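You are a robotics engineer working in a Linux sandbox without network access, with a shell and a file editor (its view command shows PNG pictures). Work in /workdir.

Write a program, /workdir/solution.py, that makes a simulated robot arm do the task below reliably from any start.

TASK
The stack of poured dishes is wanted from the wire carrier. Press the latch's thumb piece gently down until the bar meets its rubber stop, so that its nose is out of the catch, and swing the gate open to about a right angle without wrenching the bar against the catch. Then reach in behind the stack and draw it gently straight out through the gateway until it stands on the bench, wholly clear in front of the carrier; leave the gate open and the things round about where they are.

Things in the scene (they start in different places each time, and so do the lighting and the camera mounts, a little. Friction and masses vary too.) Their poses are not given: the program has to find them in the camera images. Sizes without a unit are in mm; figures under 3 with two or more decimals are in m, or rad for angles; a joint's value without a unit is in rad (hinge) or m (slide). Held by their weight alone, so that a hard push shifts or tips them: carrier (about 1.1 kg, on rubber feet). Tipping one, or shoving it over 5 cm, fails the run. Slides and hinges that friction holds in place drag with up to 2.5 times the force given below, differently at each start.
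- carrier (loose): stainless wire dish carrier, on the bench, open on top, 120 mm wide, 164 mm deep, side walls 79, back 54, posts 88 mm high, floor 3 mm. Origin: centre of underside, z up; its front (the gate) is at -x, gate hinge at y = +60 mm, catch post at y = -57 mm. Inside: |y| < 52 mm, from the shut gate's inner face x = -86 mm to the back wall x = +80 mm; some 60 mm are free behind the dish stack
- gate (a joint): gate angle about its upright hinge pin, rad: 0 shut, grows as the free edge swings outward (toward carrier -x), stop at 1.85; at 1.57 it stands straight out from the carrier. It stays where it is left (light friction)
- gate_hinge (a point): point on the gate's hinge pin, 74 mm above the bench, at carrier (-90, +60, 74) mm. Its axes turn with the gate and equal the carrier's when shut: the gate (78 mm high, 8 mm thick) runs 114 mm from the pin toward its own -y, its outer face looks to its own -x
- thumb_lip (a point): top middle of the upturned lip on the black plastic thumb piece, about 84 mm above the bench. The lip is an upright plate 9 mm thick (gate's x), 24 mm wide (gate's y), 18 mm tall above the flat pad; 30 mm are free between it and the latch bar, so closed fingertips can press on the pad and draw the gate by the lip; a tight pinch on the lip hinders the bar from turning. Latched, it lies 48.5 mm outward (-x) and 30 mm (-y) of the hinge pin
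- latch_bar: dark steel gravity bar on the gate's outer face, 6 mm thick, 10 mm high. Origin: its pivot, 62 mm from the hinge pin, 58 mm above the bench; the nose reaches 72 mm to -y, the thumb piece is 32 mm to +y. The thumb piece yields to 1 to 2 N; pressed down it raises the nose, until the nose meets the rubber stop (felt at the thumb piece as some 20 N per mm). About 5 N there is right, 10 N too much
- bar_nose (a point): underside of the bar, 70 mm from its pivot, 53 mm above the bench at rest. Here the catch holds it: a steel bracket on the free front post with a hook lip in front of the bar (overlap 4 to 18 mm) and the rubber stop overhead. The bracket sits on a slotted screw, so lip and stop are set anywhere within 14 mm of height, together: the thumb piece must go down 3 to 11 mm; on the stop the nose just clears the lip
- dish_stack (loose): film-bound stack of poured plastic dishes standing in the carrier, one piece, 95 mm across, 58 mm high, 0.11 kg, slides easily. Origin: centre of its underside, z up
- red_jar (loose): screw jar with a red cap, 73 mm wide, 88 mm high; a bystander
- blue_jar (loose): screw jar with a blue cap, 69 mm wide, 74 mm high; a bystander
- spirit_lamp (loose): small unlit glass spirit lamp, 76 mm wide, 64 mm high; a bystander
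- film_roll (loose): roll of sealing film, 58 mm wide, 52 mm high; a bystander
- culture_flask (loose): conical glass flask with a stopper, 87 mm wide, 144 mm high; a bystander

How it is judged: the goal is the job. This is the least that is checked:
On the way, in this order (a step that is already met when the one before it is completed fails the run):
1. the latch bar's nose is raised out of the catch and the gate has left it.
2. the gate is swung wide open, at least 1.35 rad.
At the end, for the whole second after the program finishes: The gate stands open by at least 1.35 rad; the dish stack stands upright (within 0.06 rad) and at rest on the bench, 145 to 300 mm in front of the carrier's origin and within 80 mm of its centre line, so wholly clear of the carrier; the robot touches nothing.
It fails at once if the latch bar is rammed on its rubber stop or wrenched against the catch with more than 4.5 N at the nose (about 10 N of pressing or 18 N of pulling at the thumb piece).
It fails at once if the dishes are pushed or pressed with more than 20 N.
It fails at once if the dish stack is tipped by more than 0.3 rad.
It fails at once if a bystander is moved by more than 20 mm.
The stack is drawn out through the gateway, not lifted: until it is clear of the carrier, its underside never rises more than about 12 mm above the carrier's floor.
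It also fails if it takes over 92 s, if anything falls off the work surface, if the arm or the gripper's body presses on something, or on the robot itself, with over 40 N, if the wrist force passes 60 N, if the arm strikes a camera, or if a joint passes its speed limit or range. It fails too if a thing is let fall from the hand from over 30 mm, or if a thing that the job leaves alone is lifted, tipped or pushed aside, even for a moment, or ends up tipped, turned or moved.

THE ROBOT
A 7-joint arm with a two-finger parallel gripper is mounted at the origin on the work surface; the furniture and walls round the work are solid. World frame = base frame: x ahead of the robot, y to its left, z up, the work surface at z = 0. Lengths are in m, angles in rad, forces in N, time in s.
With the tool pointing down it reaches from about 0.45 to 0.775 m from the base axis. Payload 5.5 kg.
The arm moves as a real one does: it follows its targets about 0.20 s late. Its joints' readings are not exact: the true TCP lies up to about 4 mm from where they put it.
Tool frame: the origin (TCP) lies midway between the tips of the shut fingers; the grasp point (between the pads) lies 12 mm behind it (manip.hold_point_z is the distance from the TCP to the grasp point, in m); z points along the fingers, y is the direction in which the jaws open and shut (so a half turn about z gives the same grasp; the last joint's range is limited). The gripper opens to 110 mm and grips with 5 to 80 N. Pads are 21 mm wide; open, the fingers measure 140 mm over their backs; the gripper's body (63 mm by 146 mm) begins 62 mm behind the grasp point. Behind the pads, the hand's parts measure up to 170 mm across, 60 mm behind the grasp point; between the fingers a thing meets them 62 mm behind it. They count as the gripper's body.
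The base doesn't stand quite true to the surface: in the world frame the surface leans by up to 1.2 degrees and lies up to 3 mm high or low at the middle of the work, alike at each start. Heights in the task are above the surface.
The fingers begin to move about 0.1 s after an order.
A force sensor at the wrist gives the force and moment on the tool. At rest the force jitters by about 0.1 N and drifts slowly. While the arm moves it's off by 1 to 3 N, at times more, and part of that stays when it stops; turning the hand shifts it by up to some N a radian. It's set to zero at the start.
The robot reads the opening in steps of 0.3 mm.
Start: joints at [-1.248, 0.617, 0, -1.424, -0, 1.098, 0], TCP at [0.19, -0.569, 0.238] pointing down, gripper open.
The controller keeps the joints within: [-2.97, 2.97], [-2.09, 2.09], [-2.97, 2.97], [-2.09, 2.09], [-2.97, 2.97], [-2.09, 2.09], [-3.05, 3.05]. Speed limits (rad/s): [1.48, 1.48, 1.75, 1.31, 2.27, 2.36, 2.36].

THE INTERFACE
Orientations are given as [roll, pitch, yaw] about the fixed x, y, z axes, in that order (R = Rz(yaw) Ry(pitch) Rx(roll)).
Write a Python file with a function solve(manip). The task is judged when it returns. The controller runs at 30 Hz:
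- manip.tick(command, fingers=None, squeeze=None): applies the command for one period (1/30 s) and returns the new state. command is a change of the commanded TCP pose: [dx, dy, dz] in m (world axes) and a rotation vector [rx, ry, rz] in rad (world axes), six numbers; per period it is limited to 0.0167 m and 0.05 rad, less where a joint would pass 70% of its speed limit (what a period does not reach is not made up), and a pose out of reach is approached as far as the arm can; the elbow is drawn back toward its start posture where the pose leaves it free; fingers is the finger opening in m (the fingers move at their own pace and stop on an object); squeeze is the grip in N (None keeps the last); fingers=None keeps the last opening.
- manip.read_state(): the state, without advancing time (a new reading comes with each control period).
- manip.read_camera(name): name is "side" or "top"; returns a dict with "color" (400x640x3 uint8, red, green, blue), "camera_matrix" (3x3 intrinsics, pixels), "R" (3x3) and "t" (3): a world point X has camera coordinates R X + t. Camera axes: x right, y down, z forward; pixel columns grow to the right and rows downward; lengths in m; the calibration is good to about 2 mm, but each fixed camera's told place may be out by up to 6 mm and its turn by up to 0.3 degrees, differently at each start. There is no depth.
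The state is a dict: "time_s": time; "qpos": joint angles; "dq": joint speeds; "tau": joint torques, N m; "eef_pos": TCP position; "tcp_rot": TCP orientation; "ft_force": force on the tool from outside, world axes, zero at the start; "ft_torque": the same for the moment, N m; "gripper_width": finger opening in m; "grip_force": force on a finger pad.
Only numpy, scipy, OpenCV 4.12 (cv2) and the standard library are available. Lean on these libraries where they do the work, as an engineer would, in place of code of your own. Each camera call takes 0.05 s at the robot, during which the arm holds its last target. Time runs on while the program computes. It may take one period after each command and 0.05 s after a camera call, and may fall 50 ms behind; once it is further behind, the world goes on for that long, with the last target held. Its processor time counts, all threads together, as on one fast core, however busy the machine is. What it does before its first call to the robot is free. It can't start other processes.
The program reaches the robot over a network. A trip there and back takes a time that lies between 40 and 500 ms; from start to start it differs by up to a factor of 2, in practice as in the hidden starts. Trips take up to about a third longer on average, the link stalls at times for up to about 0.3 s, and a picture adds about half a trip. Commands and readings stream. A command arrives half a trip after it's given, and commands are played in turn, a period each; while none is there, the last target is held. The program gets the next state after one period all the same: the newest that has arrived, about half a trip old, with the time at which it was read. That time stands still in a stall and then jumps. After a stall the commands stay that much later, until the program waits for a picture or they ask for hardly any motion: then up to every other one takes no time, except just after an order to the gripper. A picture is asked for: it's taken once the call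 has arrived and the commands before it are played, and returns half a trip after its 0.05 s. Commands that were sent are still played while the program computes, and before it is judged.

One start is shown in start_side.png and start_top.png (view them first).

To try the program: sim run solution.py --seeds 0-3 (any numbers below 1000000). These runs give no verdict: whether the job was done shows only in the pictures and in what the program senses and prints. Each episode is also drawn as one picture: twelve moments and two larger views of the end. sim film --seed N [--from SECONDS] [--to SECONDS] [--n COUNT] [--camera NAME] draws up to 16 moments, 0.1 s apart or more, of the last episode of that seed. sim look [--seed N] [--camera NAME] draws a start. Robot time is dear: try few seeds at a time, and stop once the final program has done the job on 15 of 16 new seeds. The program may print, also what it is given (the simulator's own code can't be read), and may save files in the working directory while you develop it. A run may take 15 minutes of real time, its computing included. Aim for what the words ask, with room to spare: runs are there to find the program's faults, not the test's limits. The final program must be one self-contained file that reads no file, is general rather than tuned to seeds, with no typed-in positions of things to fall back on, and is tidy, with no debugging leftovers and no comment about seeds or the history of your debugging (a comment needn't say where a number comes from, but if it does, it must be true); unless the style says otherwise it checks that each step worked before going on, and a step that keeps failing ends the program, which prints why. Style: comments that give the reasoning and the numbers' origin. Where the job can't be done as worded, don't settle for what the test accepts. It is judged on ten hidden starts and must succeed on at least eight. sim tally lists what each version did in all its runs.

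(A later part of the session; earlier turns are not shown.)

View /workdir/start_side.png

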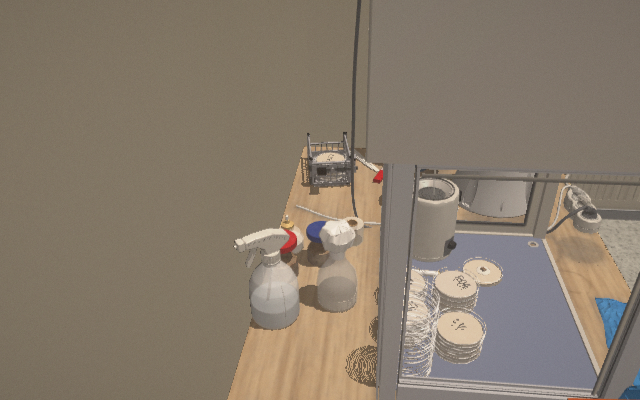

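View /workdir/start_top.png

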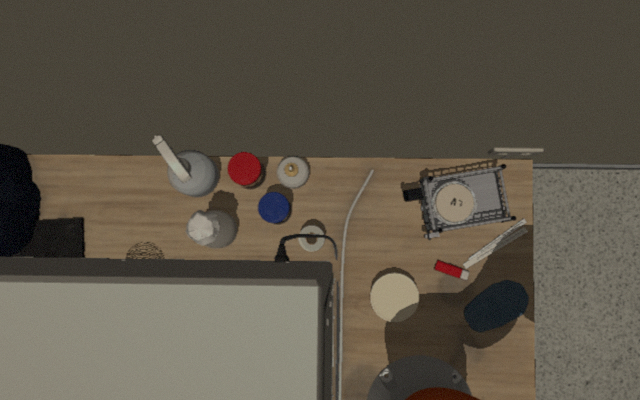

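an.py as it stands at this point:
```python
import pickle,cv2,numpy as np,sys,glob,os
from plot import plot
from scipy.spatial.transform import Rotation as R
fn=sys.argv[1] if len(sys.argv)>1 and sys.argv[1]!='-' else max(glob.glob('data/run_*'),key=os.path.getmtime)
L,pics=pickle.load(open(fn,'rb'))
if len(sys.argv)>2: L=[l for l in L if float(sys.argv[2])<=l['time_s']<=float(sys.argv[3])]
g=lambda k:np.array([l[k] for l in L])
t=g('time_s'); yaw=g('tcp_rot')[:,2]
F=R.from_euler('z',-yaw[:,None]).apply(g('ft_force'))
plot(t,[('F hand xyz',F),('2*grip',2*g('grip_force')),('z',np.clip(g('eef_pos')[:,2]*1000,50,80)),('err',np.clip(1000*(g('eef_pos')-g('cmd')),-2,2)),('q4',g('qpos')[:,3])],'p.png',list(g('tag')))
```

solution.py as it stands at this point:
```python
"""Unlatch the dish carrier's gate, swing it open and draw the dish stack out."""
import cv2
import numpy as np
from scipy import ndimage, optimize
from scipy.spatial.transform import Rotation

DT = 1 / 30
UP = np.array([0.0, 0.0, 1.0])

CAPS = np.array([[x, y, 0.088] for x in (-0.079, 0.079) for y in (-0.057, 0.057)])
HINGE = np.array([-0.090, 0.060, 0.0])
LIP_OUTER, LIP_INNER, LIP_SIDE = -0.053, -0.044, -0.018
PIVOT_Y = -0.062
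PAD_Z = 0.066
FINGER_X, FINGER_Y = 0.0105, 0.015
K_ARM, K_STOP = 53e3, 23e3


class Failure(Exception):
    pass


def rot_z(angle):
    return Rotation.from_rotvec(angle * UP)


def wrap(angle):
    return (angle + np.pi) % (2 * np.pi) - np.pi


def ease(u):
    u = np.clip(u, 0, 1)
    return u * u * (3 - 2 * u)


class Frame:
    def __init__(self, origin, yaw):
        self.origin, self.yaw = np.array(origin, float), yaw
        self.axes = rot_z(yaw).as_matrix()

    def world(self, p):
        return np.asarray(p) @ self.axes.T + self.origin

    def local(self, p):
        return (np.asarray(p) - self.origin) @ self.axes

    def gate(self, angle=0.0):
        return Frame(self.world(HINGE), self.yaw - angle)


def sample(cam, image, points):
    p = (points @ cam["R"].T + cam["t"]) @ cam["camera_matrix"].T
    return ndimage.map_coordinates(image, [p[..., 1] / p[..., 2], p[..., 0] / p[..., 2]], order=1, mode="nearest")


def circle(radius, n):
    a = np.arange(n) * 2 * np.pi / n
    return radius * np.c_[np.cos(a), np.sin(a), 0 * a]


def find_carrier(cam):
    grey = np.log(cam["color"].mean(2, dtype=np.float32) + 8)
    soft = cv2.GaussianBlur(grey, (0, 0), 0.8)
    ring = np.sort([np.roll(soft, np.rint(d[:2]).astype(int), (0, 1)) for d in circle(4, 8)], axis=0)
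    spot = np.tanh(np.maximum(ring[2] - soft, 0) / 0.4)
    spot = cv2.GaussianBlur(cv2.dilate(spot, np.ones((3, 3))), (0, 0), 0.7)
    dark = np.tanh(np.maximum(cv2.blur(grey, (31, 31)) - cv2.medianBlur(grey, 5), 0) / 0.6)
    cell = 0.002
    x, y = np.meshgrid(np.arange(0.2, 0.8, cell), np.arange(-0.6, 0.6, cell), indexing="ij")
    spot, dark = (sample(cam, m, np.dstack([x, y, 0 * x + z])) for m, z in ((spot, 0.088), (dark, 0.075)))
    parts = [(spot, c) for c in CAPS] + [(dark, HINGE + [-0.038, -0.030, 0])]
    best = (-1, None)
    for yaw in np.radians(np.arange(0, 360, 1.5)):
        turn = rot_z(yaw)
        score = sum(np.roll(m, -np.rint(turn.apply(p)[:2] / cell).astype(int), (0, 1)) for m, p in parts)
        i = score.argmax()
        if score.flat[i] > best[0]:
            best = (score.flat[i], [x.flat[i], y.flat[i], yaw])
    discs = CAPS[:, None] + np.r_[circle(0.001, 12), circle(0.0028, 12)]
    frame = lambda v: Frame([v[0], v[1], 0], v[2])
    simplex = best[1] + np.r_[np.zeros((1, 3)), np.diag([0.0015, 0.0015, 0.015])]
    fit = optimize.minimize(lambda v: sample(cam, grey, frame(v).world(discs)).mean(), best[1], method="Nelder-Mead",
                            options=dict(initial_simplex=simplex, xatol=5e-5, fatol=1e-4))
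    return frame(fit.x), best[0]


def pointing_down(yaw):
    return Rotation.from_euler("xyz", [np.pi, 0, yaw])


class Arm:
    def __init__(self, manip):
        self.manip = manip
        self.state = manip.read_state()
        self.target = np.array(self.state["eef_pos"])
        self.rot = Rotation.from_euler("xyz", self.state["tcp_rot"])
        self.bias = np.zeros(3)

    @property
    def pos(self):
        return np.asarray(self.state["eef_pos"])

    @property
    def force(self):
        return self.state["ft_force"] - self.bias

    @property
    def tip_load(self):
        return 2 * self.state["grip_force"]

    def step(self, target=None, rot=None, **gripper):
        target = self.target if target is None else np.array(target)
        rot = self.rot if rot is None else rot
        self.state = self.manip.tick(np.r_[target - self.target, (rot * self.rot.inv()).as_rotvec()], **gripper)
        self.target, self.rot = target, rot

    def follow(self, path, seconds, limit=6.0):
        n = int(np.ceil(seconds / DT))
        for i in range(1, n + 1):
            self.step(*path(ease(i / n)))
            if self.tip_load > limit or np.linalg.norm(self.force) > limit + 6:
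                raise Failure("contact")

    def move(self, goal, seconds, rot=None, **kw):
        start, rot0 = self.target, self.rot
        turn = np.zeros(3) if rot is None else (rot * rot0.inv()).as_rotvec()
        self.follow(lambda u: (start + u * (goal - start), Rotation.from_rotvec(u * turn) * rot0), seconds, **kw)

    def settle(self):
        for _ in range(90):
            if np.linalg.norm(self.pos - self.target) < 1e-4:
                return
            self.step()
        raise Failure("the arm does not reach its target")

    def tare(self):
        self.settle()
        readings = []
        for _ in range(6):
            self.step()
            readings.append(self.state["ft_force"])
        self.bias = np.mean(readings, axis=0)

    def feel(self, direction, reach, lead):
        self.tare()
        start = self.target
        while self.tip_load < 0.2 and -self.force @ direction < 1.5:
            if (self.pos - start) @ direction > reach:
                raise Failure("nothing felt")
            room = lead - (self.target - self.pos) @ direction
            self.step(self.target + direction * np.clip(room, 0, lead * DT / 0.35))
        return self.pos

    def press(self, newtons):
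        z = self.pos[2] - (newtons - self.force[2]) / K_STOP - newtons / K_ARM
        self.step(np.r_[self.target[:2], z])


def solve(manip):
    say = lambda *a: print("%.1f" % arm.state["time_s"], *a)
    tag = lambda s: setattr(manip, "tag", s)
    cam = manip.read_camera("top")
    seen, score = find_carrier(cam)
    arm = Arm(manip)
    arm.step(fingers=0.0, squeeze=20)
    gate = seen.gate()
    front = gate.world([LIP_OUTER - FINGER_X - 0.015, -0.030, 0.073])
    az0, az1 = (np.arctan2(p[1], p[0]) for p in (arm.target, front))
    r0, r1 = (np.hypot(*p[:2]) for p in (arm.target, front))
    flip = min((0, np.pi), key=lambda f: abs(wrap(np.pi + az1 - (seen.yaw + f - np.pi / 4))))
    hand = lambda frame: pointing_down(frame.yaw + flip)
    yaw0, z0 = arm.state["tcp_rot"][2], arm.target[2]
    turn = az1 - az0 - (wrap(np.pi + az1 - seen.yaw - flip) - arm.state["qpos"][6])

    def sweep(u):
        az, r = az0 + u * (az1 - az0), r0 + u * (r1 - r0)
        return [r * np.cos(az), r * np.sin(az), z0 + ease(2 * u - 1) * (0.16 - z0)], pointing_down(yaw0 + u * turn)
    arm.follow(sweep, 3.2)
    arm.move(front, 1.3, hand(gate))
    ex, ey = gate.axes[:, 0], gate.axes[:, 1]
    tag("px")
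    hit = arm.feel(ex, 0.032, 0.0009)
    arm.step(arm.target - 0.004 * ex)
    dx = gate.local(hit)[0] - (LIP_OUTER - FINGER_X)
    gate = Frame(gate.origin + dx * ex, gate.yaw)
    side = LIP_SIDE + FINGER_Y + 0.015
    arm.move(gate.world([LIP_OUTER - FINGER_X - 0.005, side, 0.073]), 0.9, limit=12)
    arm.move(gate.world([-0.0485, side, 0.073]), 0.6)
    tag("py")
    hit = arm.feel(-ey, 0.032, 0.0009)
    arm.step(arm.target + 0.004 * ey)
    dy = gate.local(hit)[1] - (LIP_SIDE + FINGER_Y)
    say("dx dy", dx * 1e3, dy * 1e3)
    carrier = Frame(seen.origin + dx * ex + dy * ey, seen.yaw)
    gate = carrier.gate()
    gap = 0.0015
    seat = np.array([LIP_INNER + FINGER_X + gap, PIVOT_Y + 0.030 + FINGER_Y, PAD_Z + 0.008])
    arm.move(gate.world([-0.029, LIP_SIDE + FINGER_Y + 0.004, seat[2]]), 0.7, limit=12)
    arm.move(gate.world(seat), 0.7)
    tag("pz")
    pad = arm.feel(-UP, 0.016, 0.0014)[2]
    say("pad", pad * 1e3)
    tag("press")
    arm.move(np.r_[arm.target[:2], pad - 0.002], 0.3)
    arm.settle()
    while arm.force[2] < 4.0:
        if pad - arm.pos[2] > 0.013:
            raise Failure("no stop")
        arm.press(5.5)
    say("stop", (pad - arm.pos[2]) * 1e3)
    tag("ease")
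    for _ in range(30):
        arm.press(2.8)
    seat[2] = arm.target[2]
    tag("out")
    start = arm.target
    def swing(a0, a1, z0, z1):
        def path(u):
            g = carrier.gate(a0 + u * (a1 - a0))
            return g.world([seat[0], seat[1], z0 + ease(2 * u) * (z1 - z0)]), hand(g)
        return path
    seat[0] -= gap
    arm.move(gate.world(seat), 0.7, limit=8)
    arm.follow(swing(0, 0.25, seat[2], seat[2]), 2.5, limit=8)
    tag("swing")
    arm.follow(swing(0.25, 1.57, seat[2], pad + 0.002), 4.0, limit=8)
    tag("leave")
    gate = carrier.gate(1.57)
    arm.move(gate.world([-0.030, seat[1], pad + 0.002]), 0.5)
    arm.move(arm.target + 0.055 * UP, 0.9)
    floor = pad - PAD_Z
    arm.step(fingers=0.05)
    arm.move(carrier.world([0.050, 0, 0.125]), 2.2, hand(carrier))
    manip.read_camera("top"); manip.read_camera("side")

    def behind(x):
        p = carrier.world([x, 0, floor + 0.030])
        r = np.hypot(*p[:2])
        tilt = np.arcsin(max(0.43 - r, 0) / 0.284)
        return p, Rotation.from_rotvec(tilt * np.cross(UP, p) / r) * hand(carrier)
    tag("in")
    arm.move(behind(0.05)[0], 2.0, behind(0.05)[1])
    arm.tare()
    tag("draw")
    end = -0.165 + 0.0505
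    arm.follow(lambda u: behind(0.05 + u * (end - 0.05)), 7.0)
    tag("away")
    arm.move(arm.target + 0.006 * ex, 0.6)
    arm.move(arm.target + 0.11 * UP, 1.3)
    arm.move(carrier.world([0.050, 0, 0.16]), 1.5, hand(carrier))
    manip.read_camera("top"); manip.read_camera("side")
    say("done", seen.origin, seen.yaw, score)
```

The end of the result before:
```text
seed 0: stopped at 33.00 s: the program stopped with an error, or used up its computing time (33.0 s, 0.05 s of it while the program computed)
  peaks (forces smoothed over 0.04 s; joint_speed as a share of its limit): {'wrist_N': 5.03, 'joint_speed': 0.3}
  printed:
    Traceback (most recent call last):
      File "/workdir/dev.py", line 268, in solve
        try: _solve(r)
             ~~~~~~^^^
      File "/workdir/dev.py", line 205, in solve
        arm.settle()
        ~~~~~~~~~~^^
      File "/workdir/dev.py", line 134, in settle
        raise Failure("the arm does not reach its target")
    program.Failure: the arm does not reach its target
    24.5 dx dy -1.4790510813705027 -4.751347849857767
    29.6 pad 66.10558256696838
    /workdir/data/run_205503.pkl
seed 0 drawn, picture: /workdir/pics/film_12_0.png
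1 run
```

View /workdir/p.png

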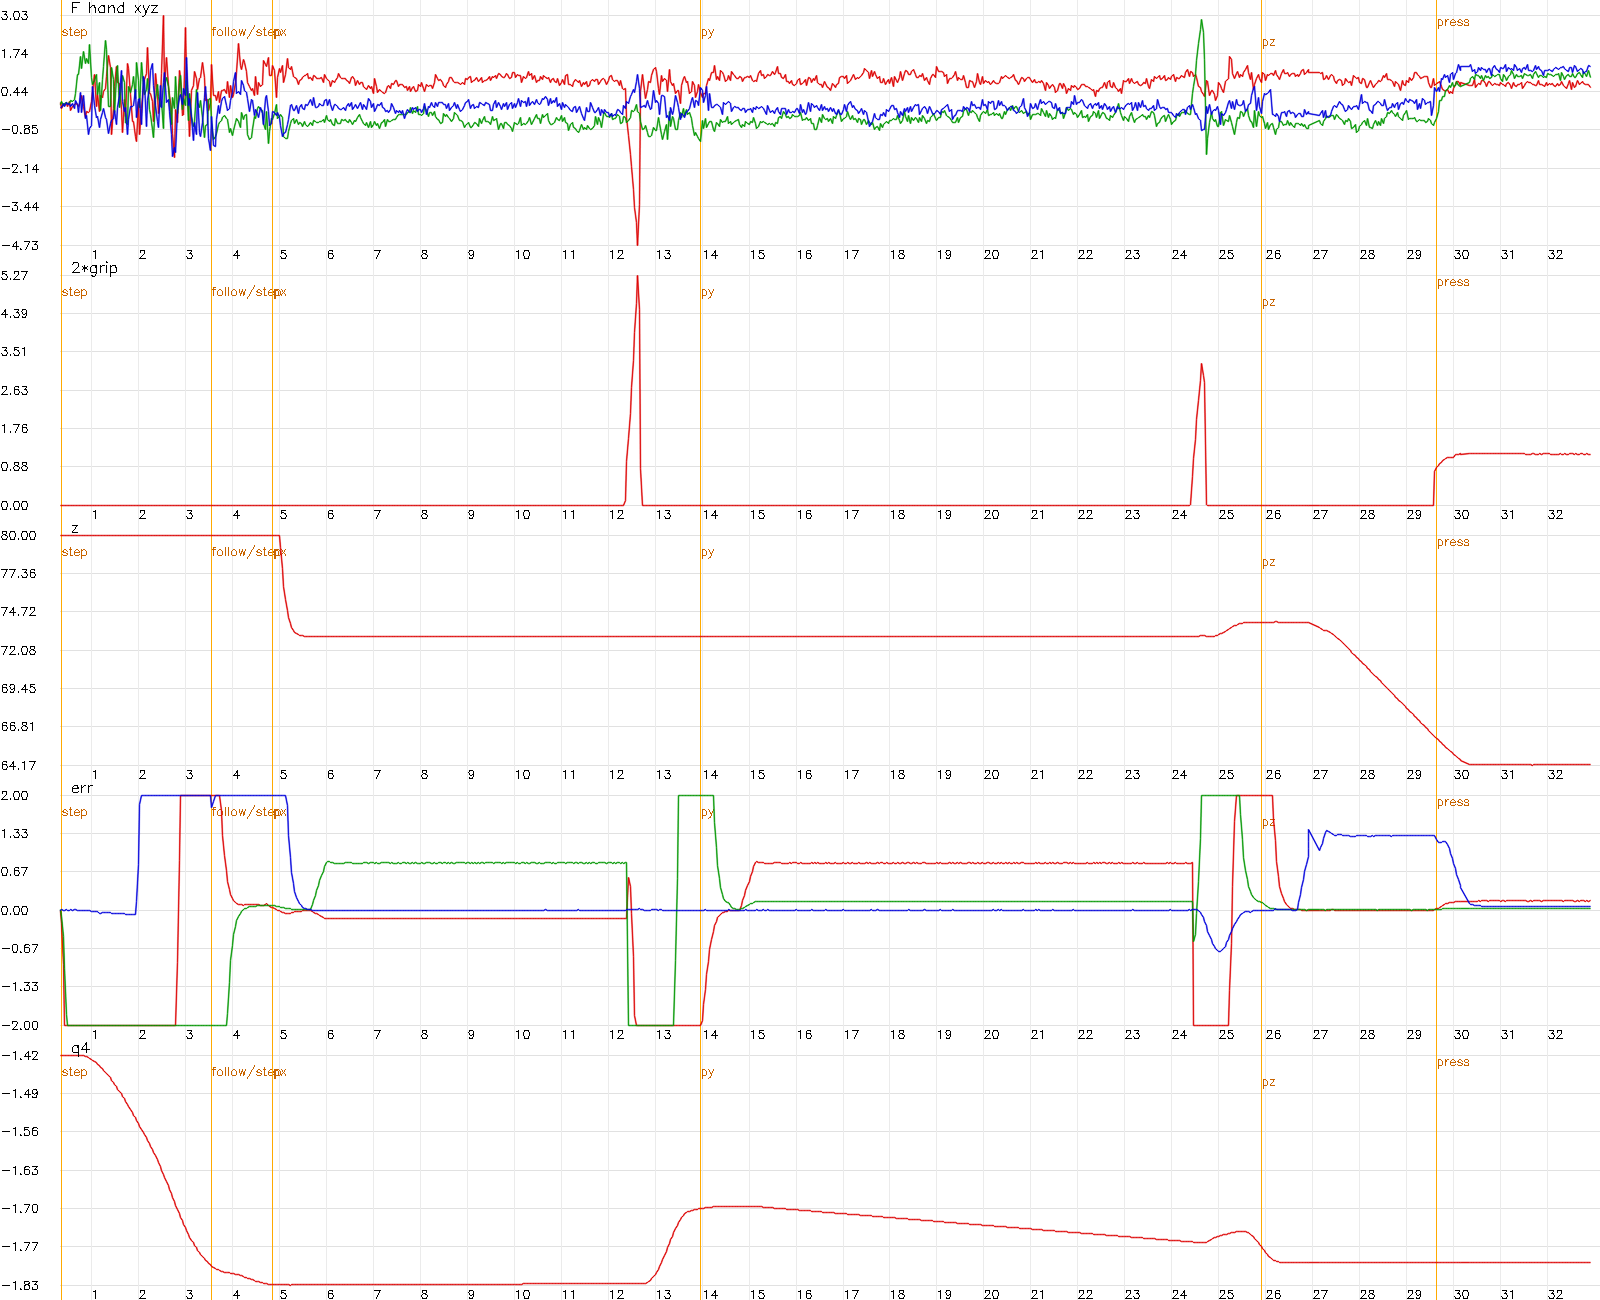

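```bash
cd /workdir; python3 - <<'E'
s=open('solution.py').read()
s=s.replace("""    arm.move(np.r_[arm.target[:2], pad - 0.002], 0.3)
    arm.settle()
""","""    arm.move(np.r_[arm.target[:2], pad - 0.002], 0.3)
    for _ in range(12):
        arm.step()
""")
open('solution.py','w').write(s)
E
cat solution.py wrap.py > dev.py; sim run dev.py --seeds 7; python3 an.py - 22 99
```

View /workdir/p.png

```text
seed 7: ran (81.5 s)
  peaks (forces smoothed over 0.04 s; joint_speed as a share of its limit): {'wrist_N': 5.38, 'joint_speed': 0.48}
  printed:
    29.6 dx dy -0.4945773117815411 -4.133939102115371
    35.4 pad 66.1650106762556
    52.9 stop 8.9705451316918
    79.0 done [ 0.49504177 -0.05294781  0.        ] 4.978807815988418 4.7093906
    /workdir/data/run_176147.pkl
seed 7 drawn, picture: /workdir/pics/film_13_7.png
1 run
```

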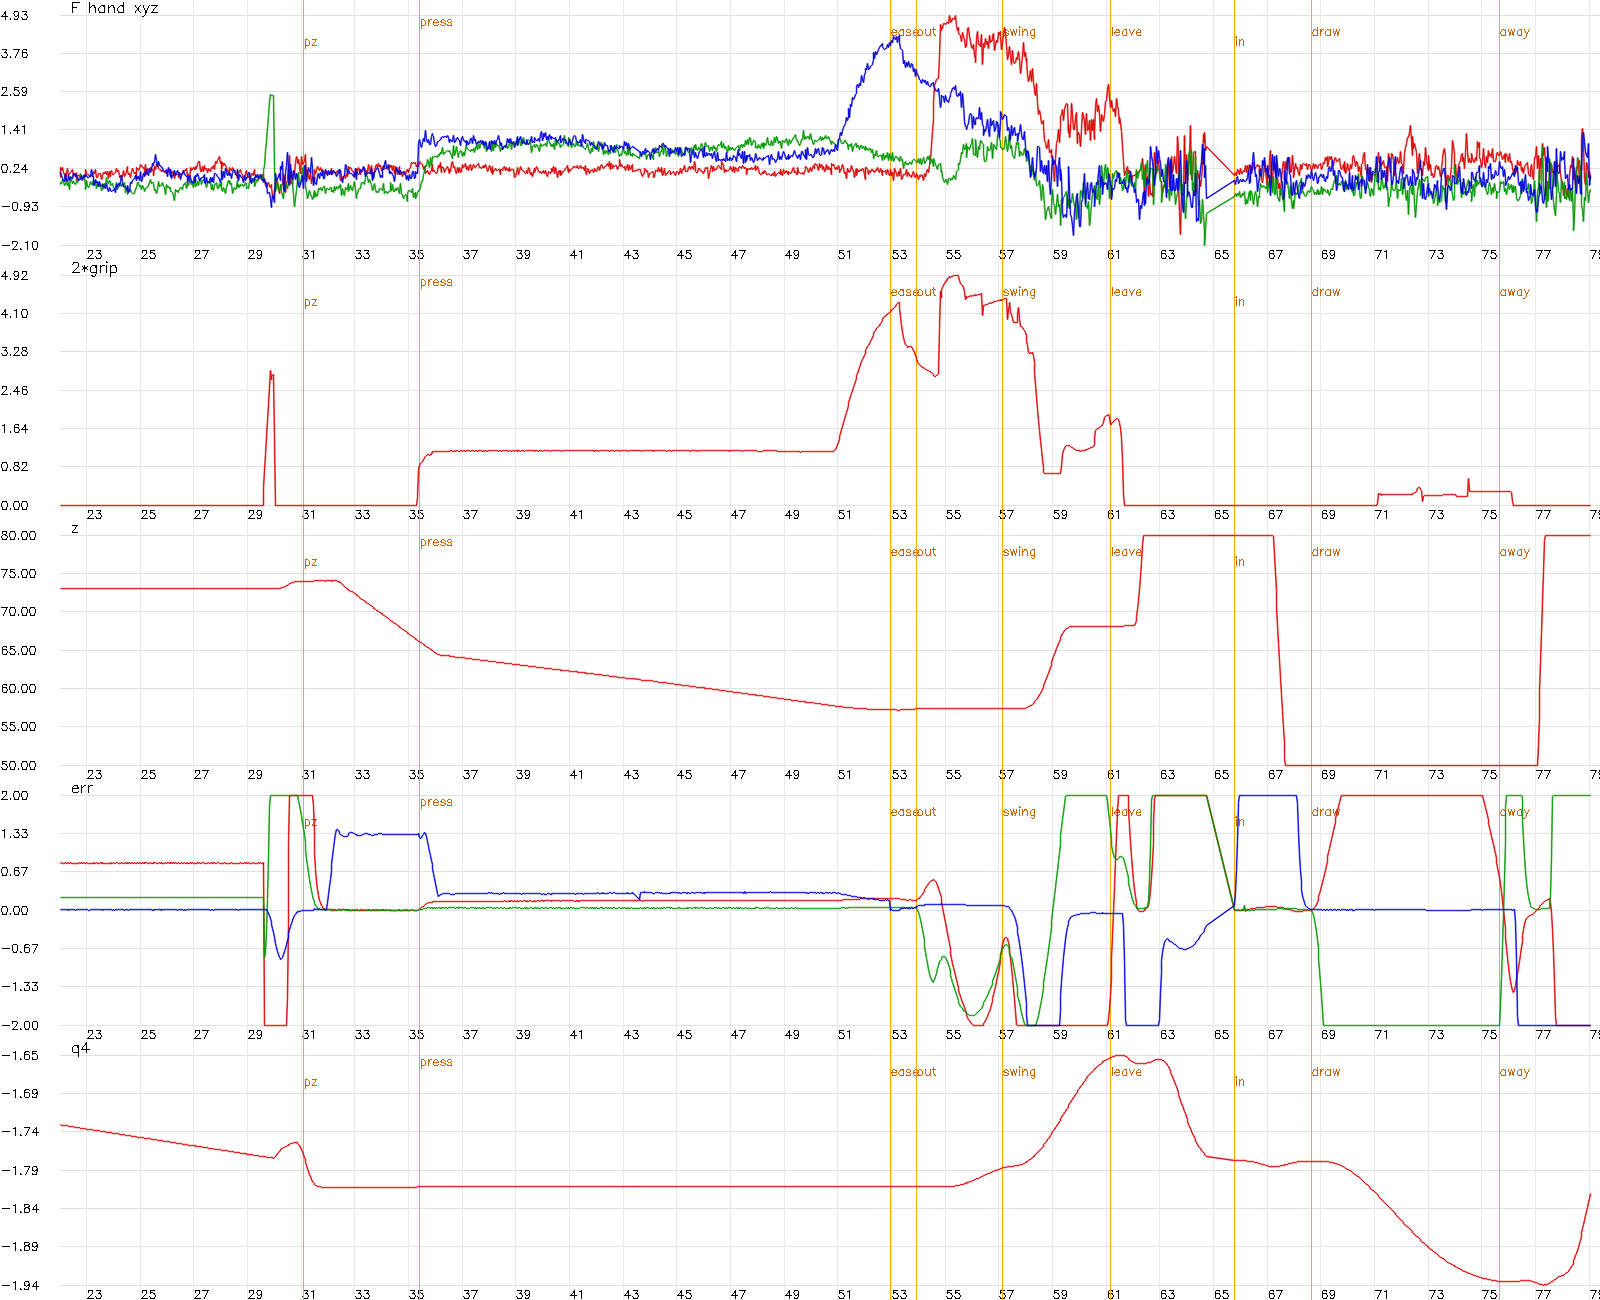

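View /workdir/pics/film_13_7.png

```bash
cd /workdir; cat > pics.py <<'E'
import pickle,cv2,numpy as np,sys,glob,os
import solution as S
fns=sys.argv[1:] or [max(glob.glob('data/run_*'),key=os.path.getmtime)]
rows=[]
for fn in fns:
    L,pics=pickle.load(open(fn,'rb'))
    T=[c for n,c in pics if n=='top']
    r=S.find_carrier(T[0]); fr=r[0] if isinstance(r,tuple) else r
    row=[]
    for c in [T[0],T[min(1,len(T)-1)],T[-1]]:
        s=.00065
        X,Y=np.meshgrid(np.arange(-.27,.11,s),np.arange(.14,-.1,-s))
        P=fr.world(np.dstack([X,Y,X*0+.08])); p=(P@c['R'].T+c['t'])@c['camera_matrix'].T
        im=cv2.remap(c['color'],(p[...,0]/p[...,2]).astype('f4'),(p[...,1]/p[...,2]).astype('f4'),cv2.INTER_CUBIC)
        px=lambda x,y:(int((x+.27)/s),int((.14-y)/s))
        for q in S.CAPS: cv2.circle(im,px(q[0]+.002,q[1]),9,(0,255,0),1)
        cv2.drawMarker(im,px(-.204,.06),(0,255,0),0,10); cv2.drawMarker(im,px(-.165,0),(0,255,0),0,10)
        row.append(im)
    rows.append(np.hstack(row))
cv2.imwrite('t.png',np.vstack(rows)[...,::-1])
E
python3 pics.py; python3 an.py - 52 62
```

View /workdir/t.png

View /workdir/p.png

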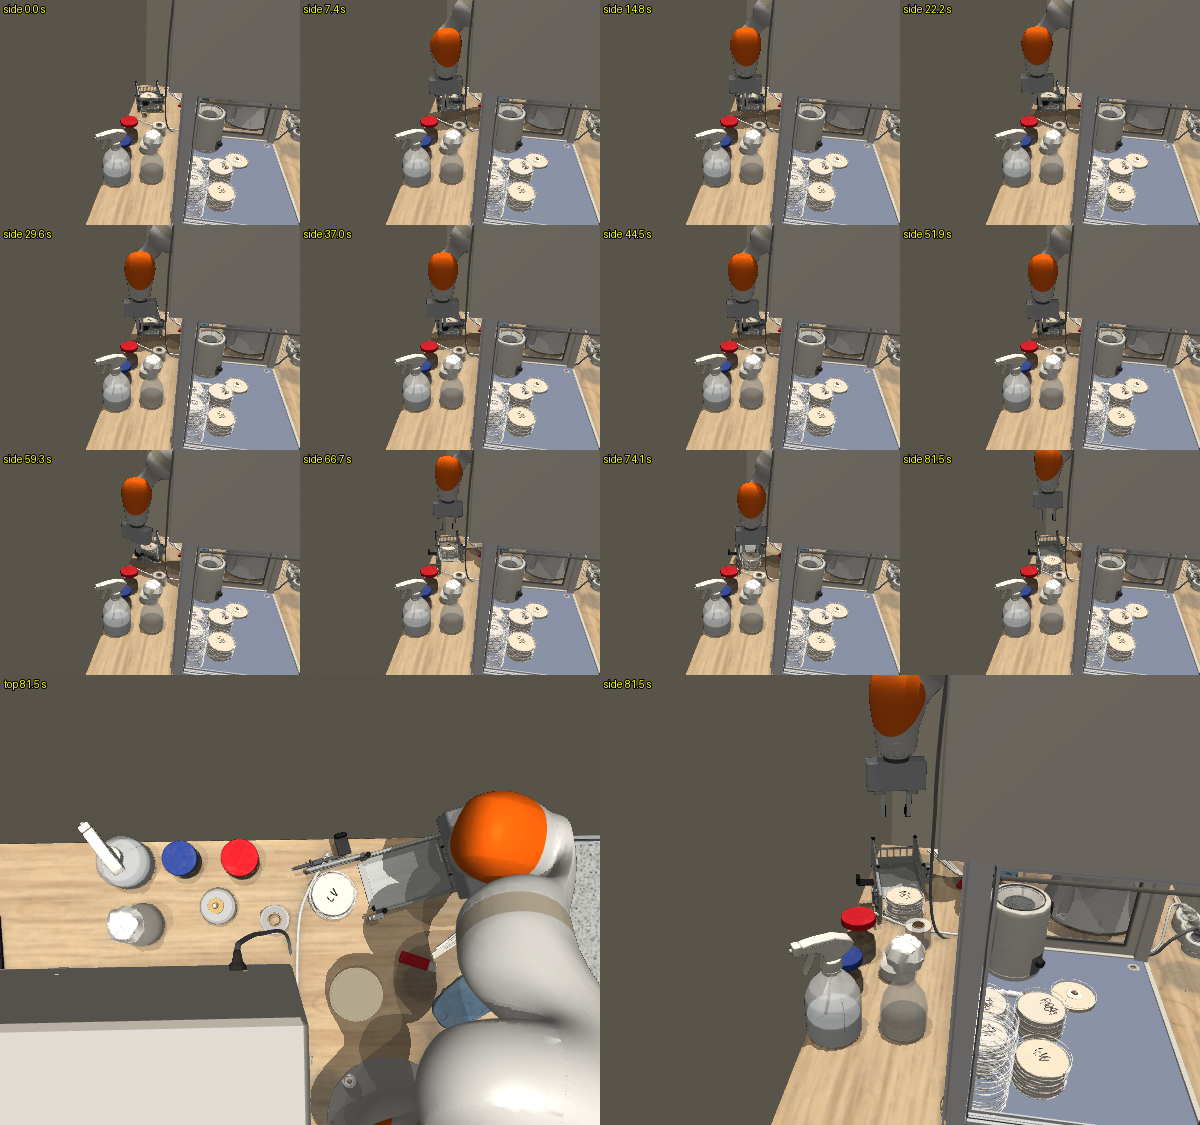

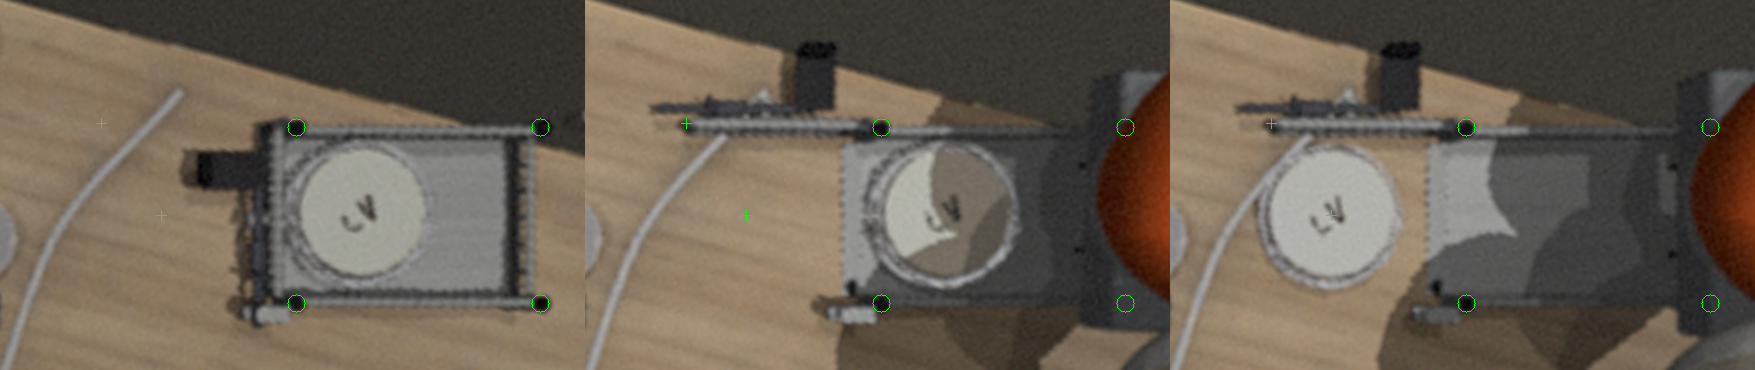

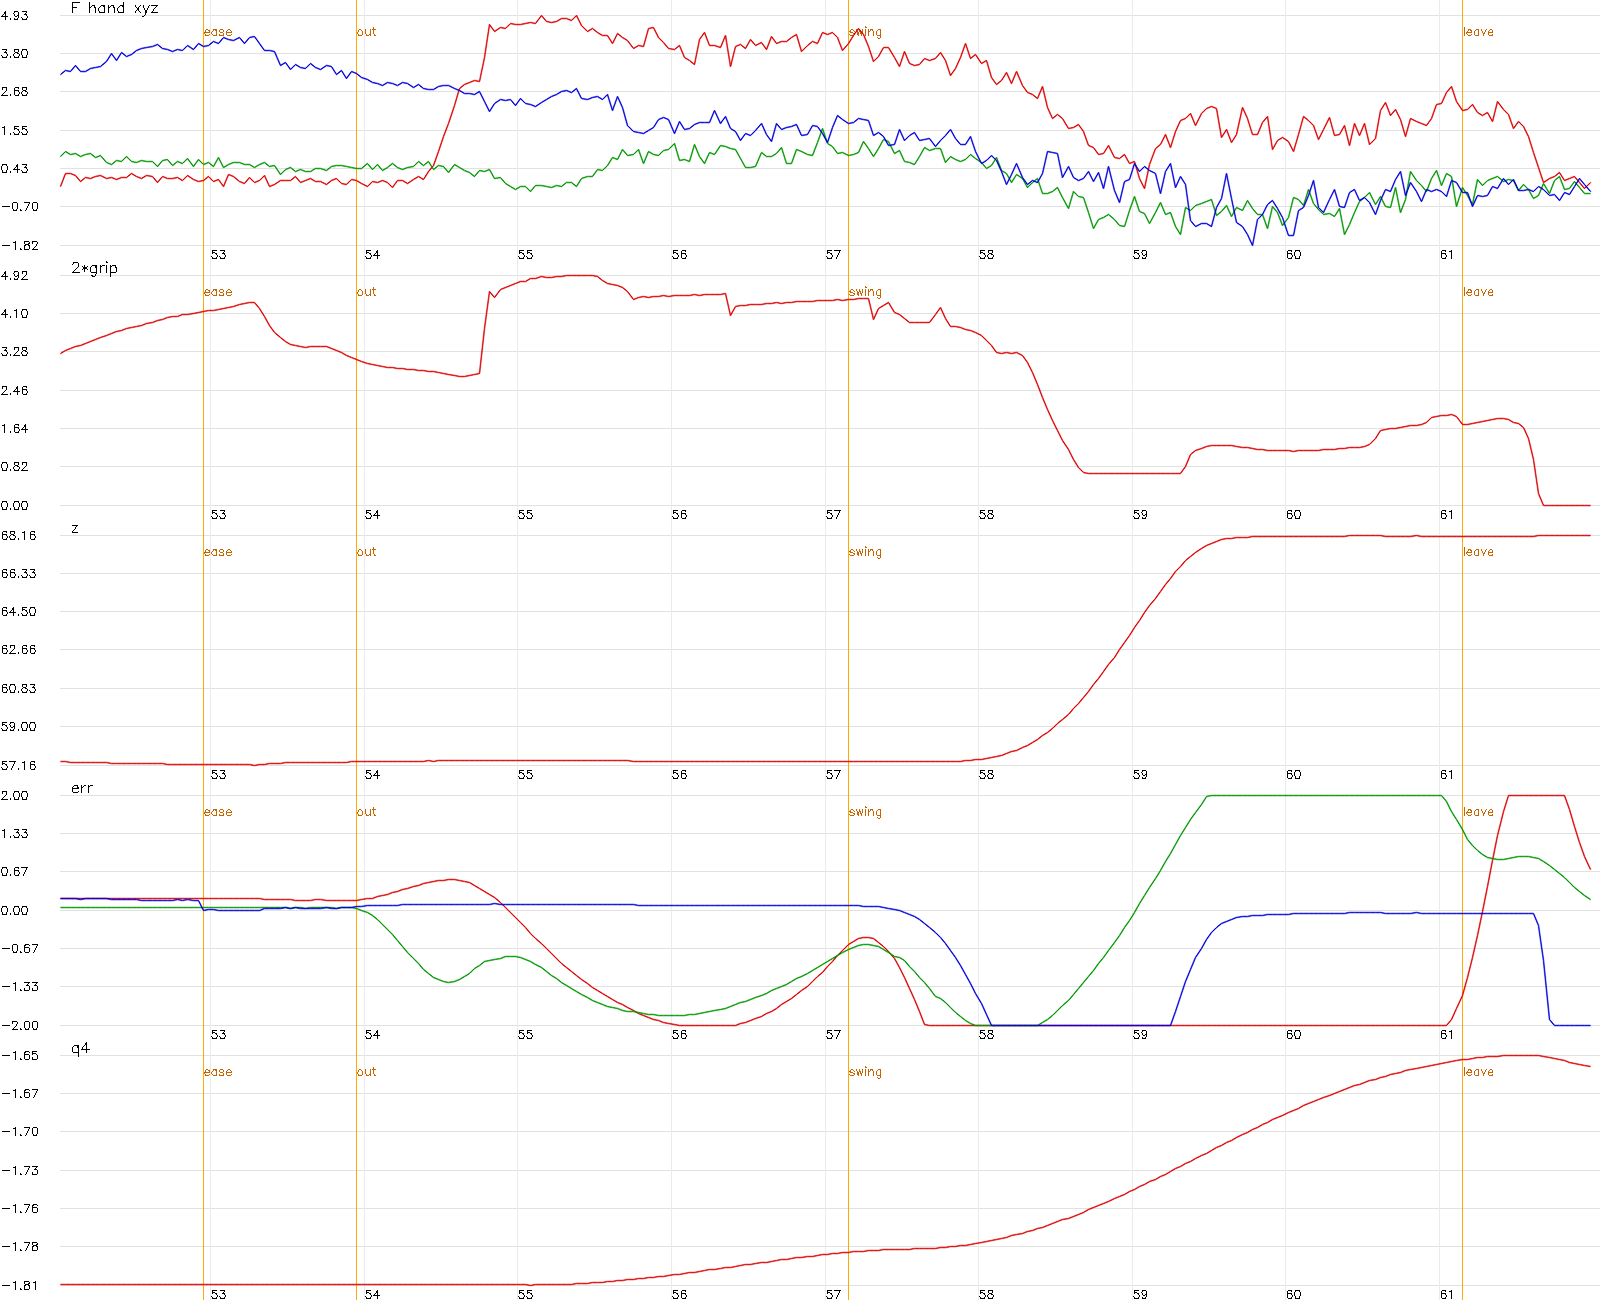

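```bash
cd /workdir; python3 - <<'E'
import pickle,numpy as np
L,p=pickle.load(open('data/run_176147.pkl','rb'))
for l in [l for l in L if 50.3<l['time_s']<54.3][::5]: print('%.2f cmd %.3f z %.3f tip %.2f Fz %.2f'%(l['time_s'],l['cmd'][2]*1e3,l['eef_pos'][2]*1e3,2*l['grip_force'],l['ft_force'][2]))
t=np.array([l['time_s'] for l in L]); d=np.diff(t); print(np.sort(d)[-10:],(d==0).sum())
print(np.abs([l['dq'] for l in L]).max(0))
E
```

```text
50.32 cmd 57.684 z 57.977 tip 1.14 Fz 0.66
50.48 cmd 57.601 z 57.896 tip 1.14 Fz 0.86
50.65 cmd 57.523 z 57.818 tip 1.14 Fz 0.76
50.82 cmd 57.444 z 57.741 tip 1.14 Fz 0.75
50.98 cmd 57.371 z 57.662 tip 1.29 Fz 0.77
51.15 cmd 57.319 z 57.592 tip 1.61 Fz 1.24
51.32 cmd 57.261 z 57.524 tip 1.98 Fz 1.81
51.48 cmd 57.204 z 57.463 tip 2.33 Fz 2.20
51.65 cmd 57.180 z 57.410 tip 2.65 Fz 2.51
51.82 cmd 57.147 z 57.363 tip 2.94 Fz 2.83
51.98 cmd 57.110 z 57.325 tip 3.21 Fz 3.11
52.15 cmd 57.102 z 57.293 tip 3.42 Fz 3.27
52.32 cmd 57.072 z 57.264 tip 3.63 Fz 3.57
52.48 cmd 57.059 z 57.239 tip 3.80 Fz 3.78
52.65 cmd 57.050 z 57.219 tip 3.95 Fz 4.06
52.82 cmd 57.028 z 57.201 tip 4.07 Fz 3.89
52.98 cmd 57.190 z 57.191 tip 4.16 Fz 4.02
53.15 cmd 57.186 z 57.176 tip 4.26 Fz 4.18
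53.32 cmd 57.174 z 57.173 tip 4.21 Fz 4.10
53.48 cmd 57.224 z 57.263 tip 3.50 Fz 3.53
53.65 cmd 57.250 z 57.283 tip 3.38 Fz 3.51
53.82 cmd 57.258 z 57.290 tip 3.32 Fz 3.19
53.98 cmd 57.262 z 57.326 tip 3.07 Fz 3.11
54.15 cmd 57.262 z 57.343 tip 2.95 Fz 2.95
[0.0334 0.0334 0.0334 0.0334 0.0334 0.0334 0.0917 0.1    0.2584 1.05  ] 9
[0.49640988 0.2638155  0.29967324 0.22199888 0.2044215  0.26947032
 1.12654796]
```

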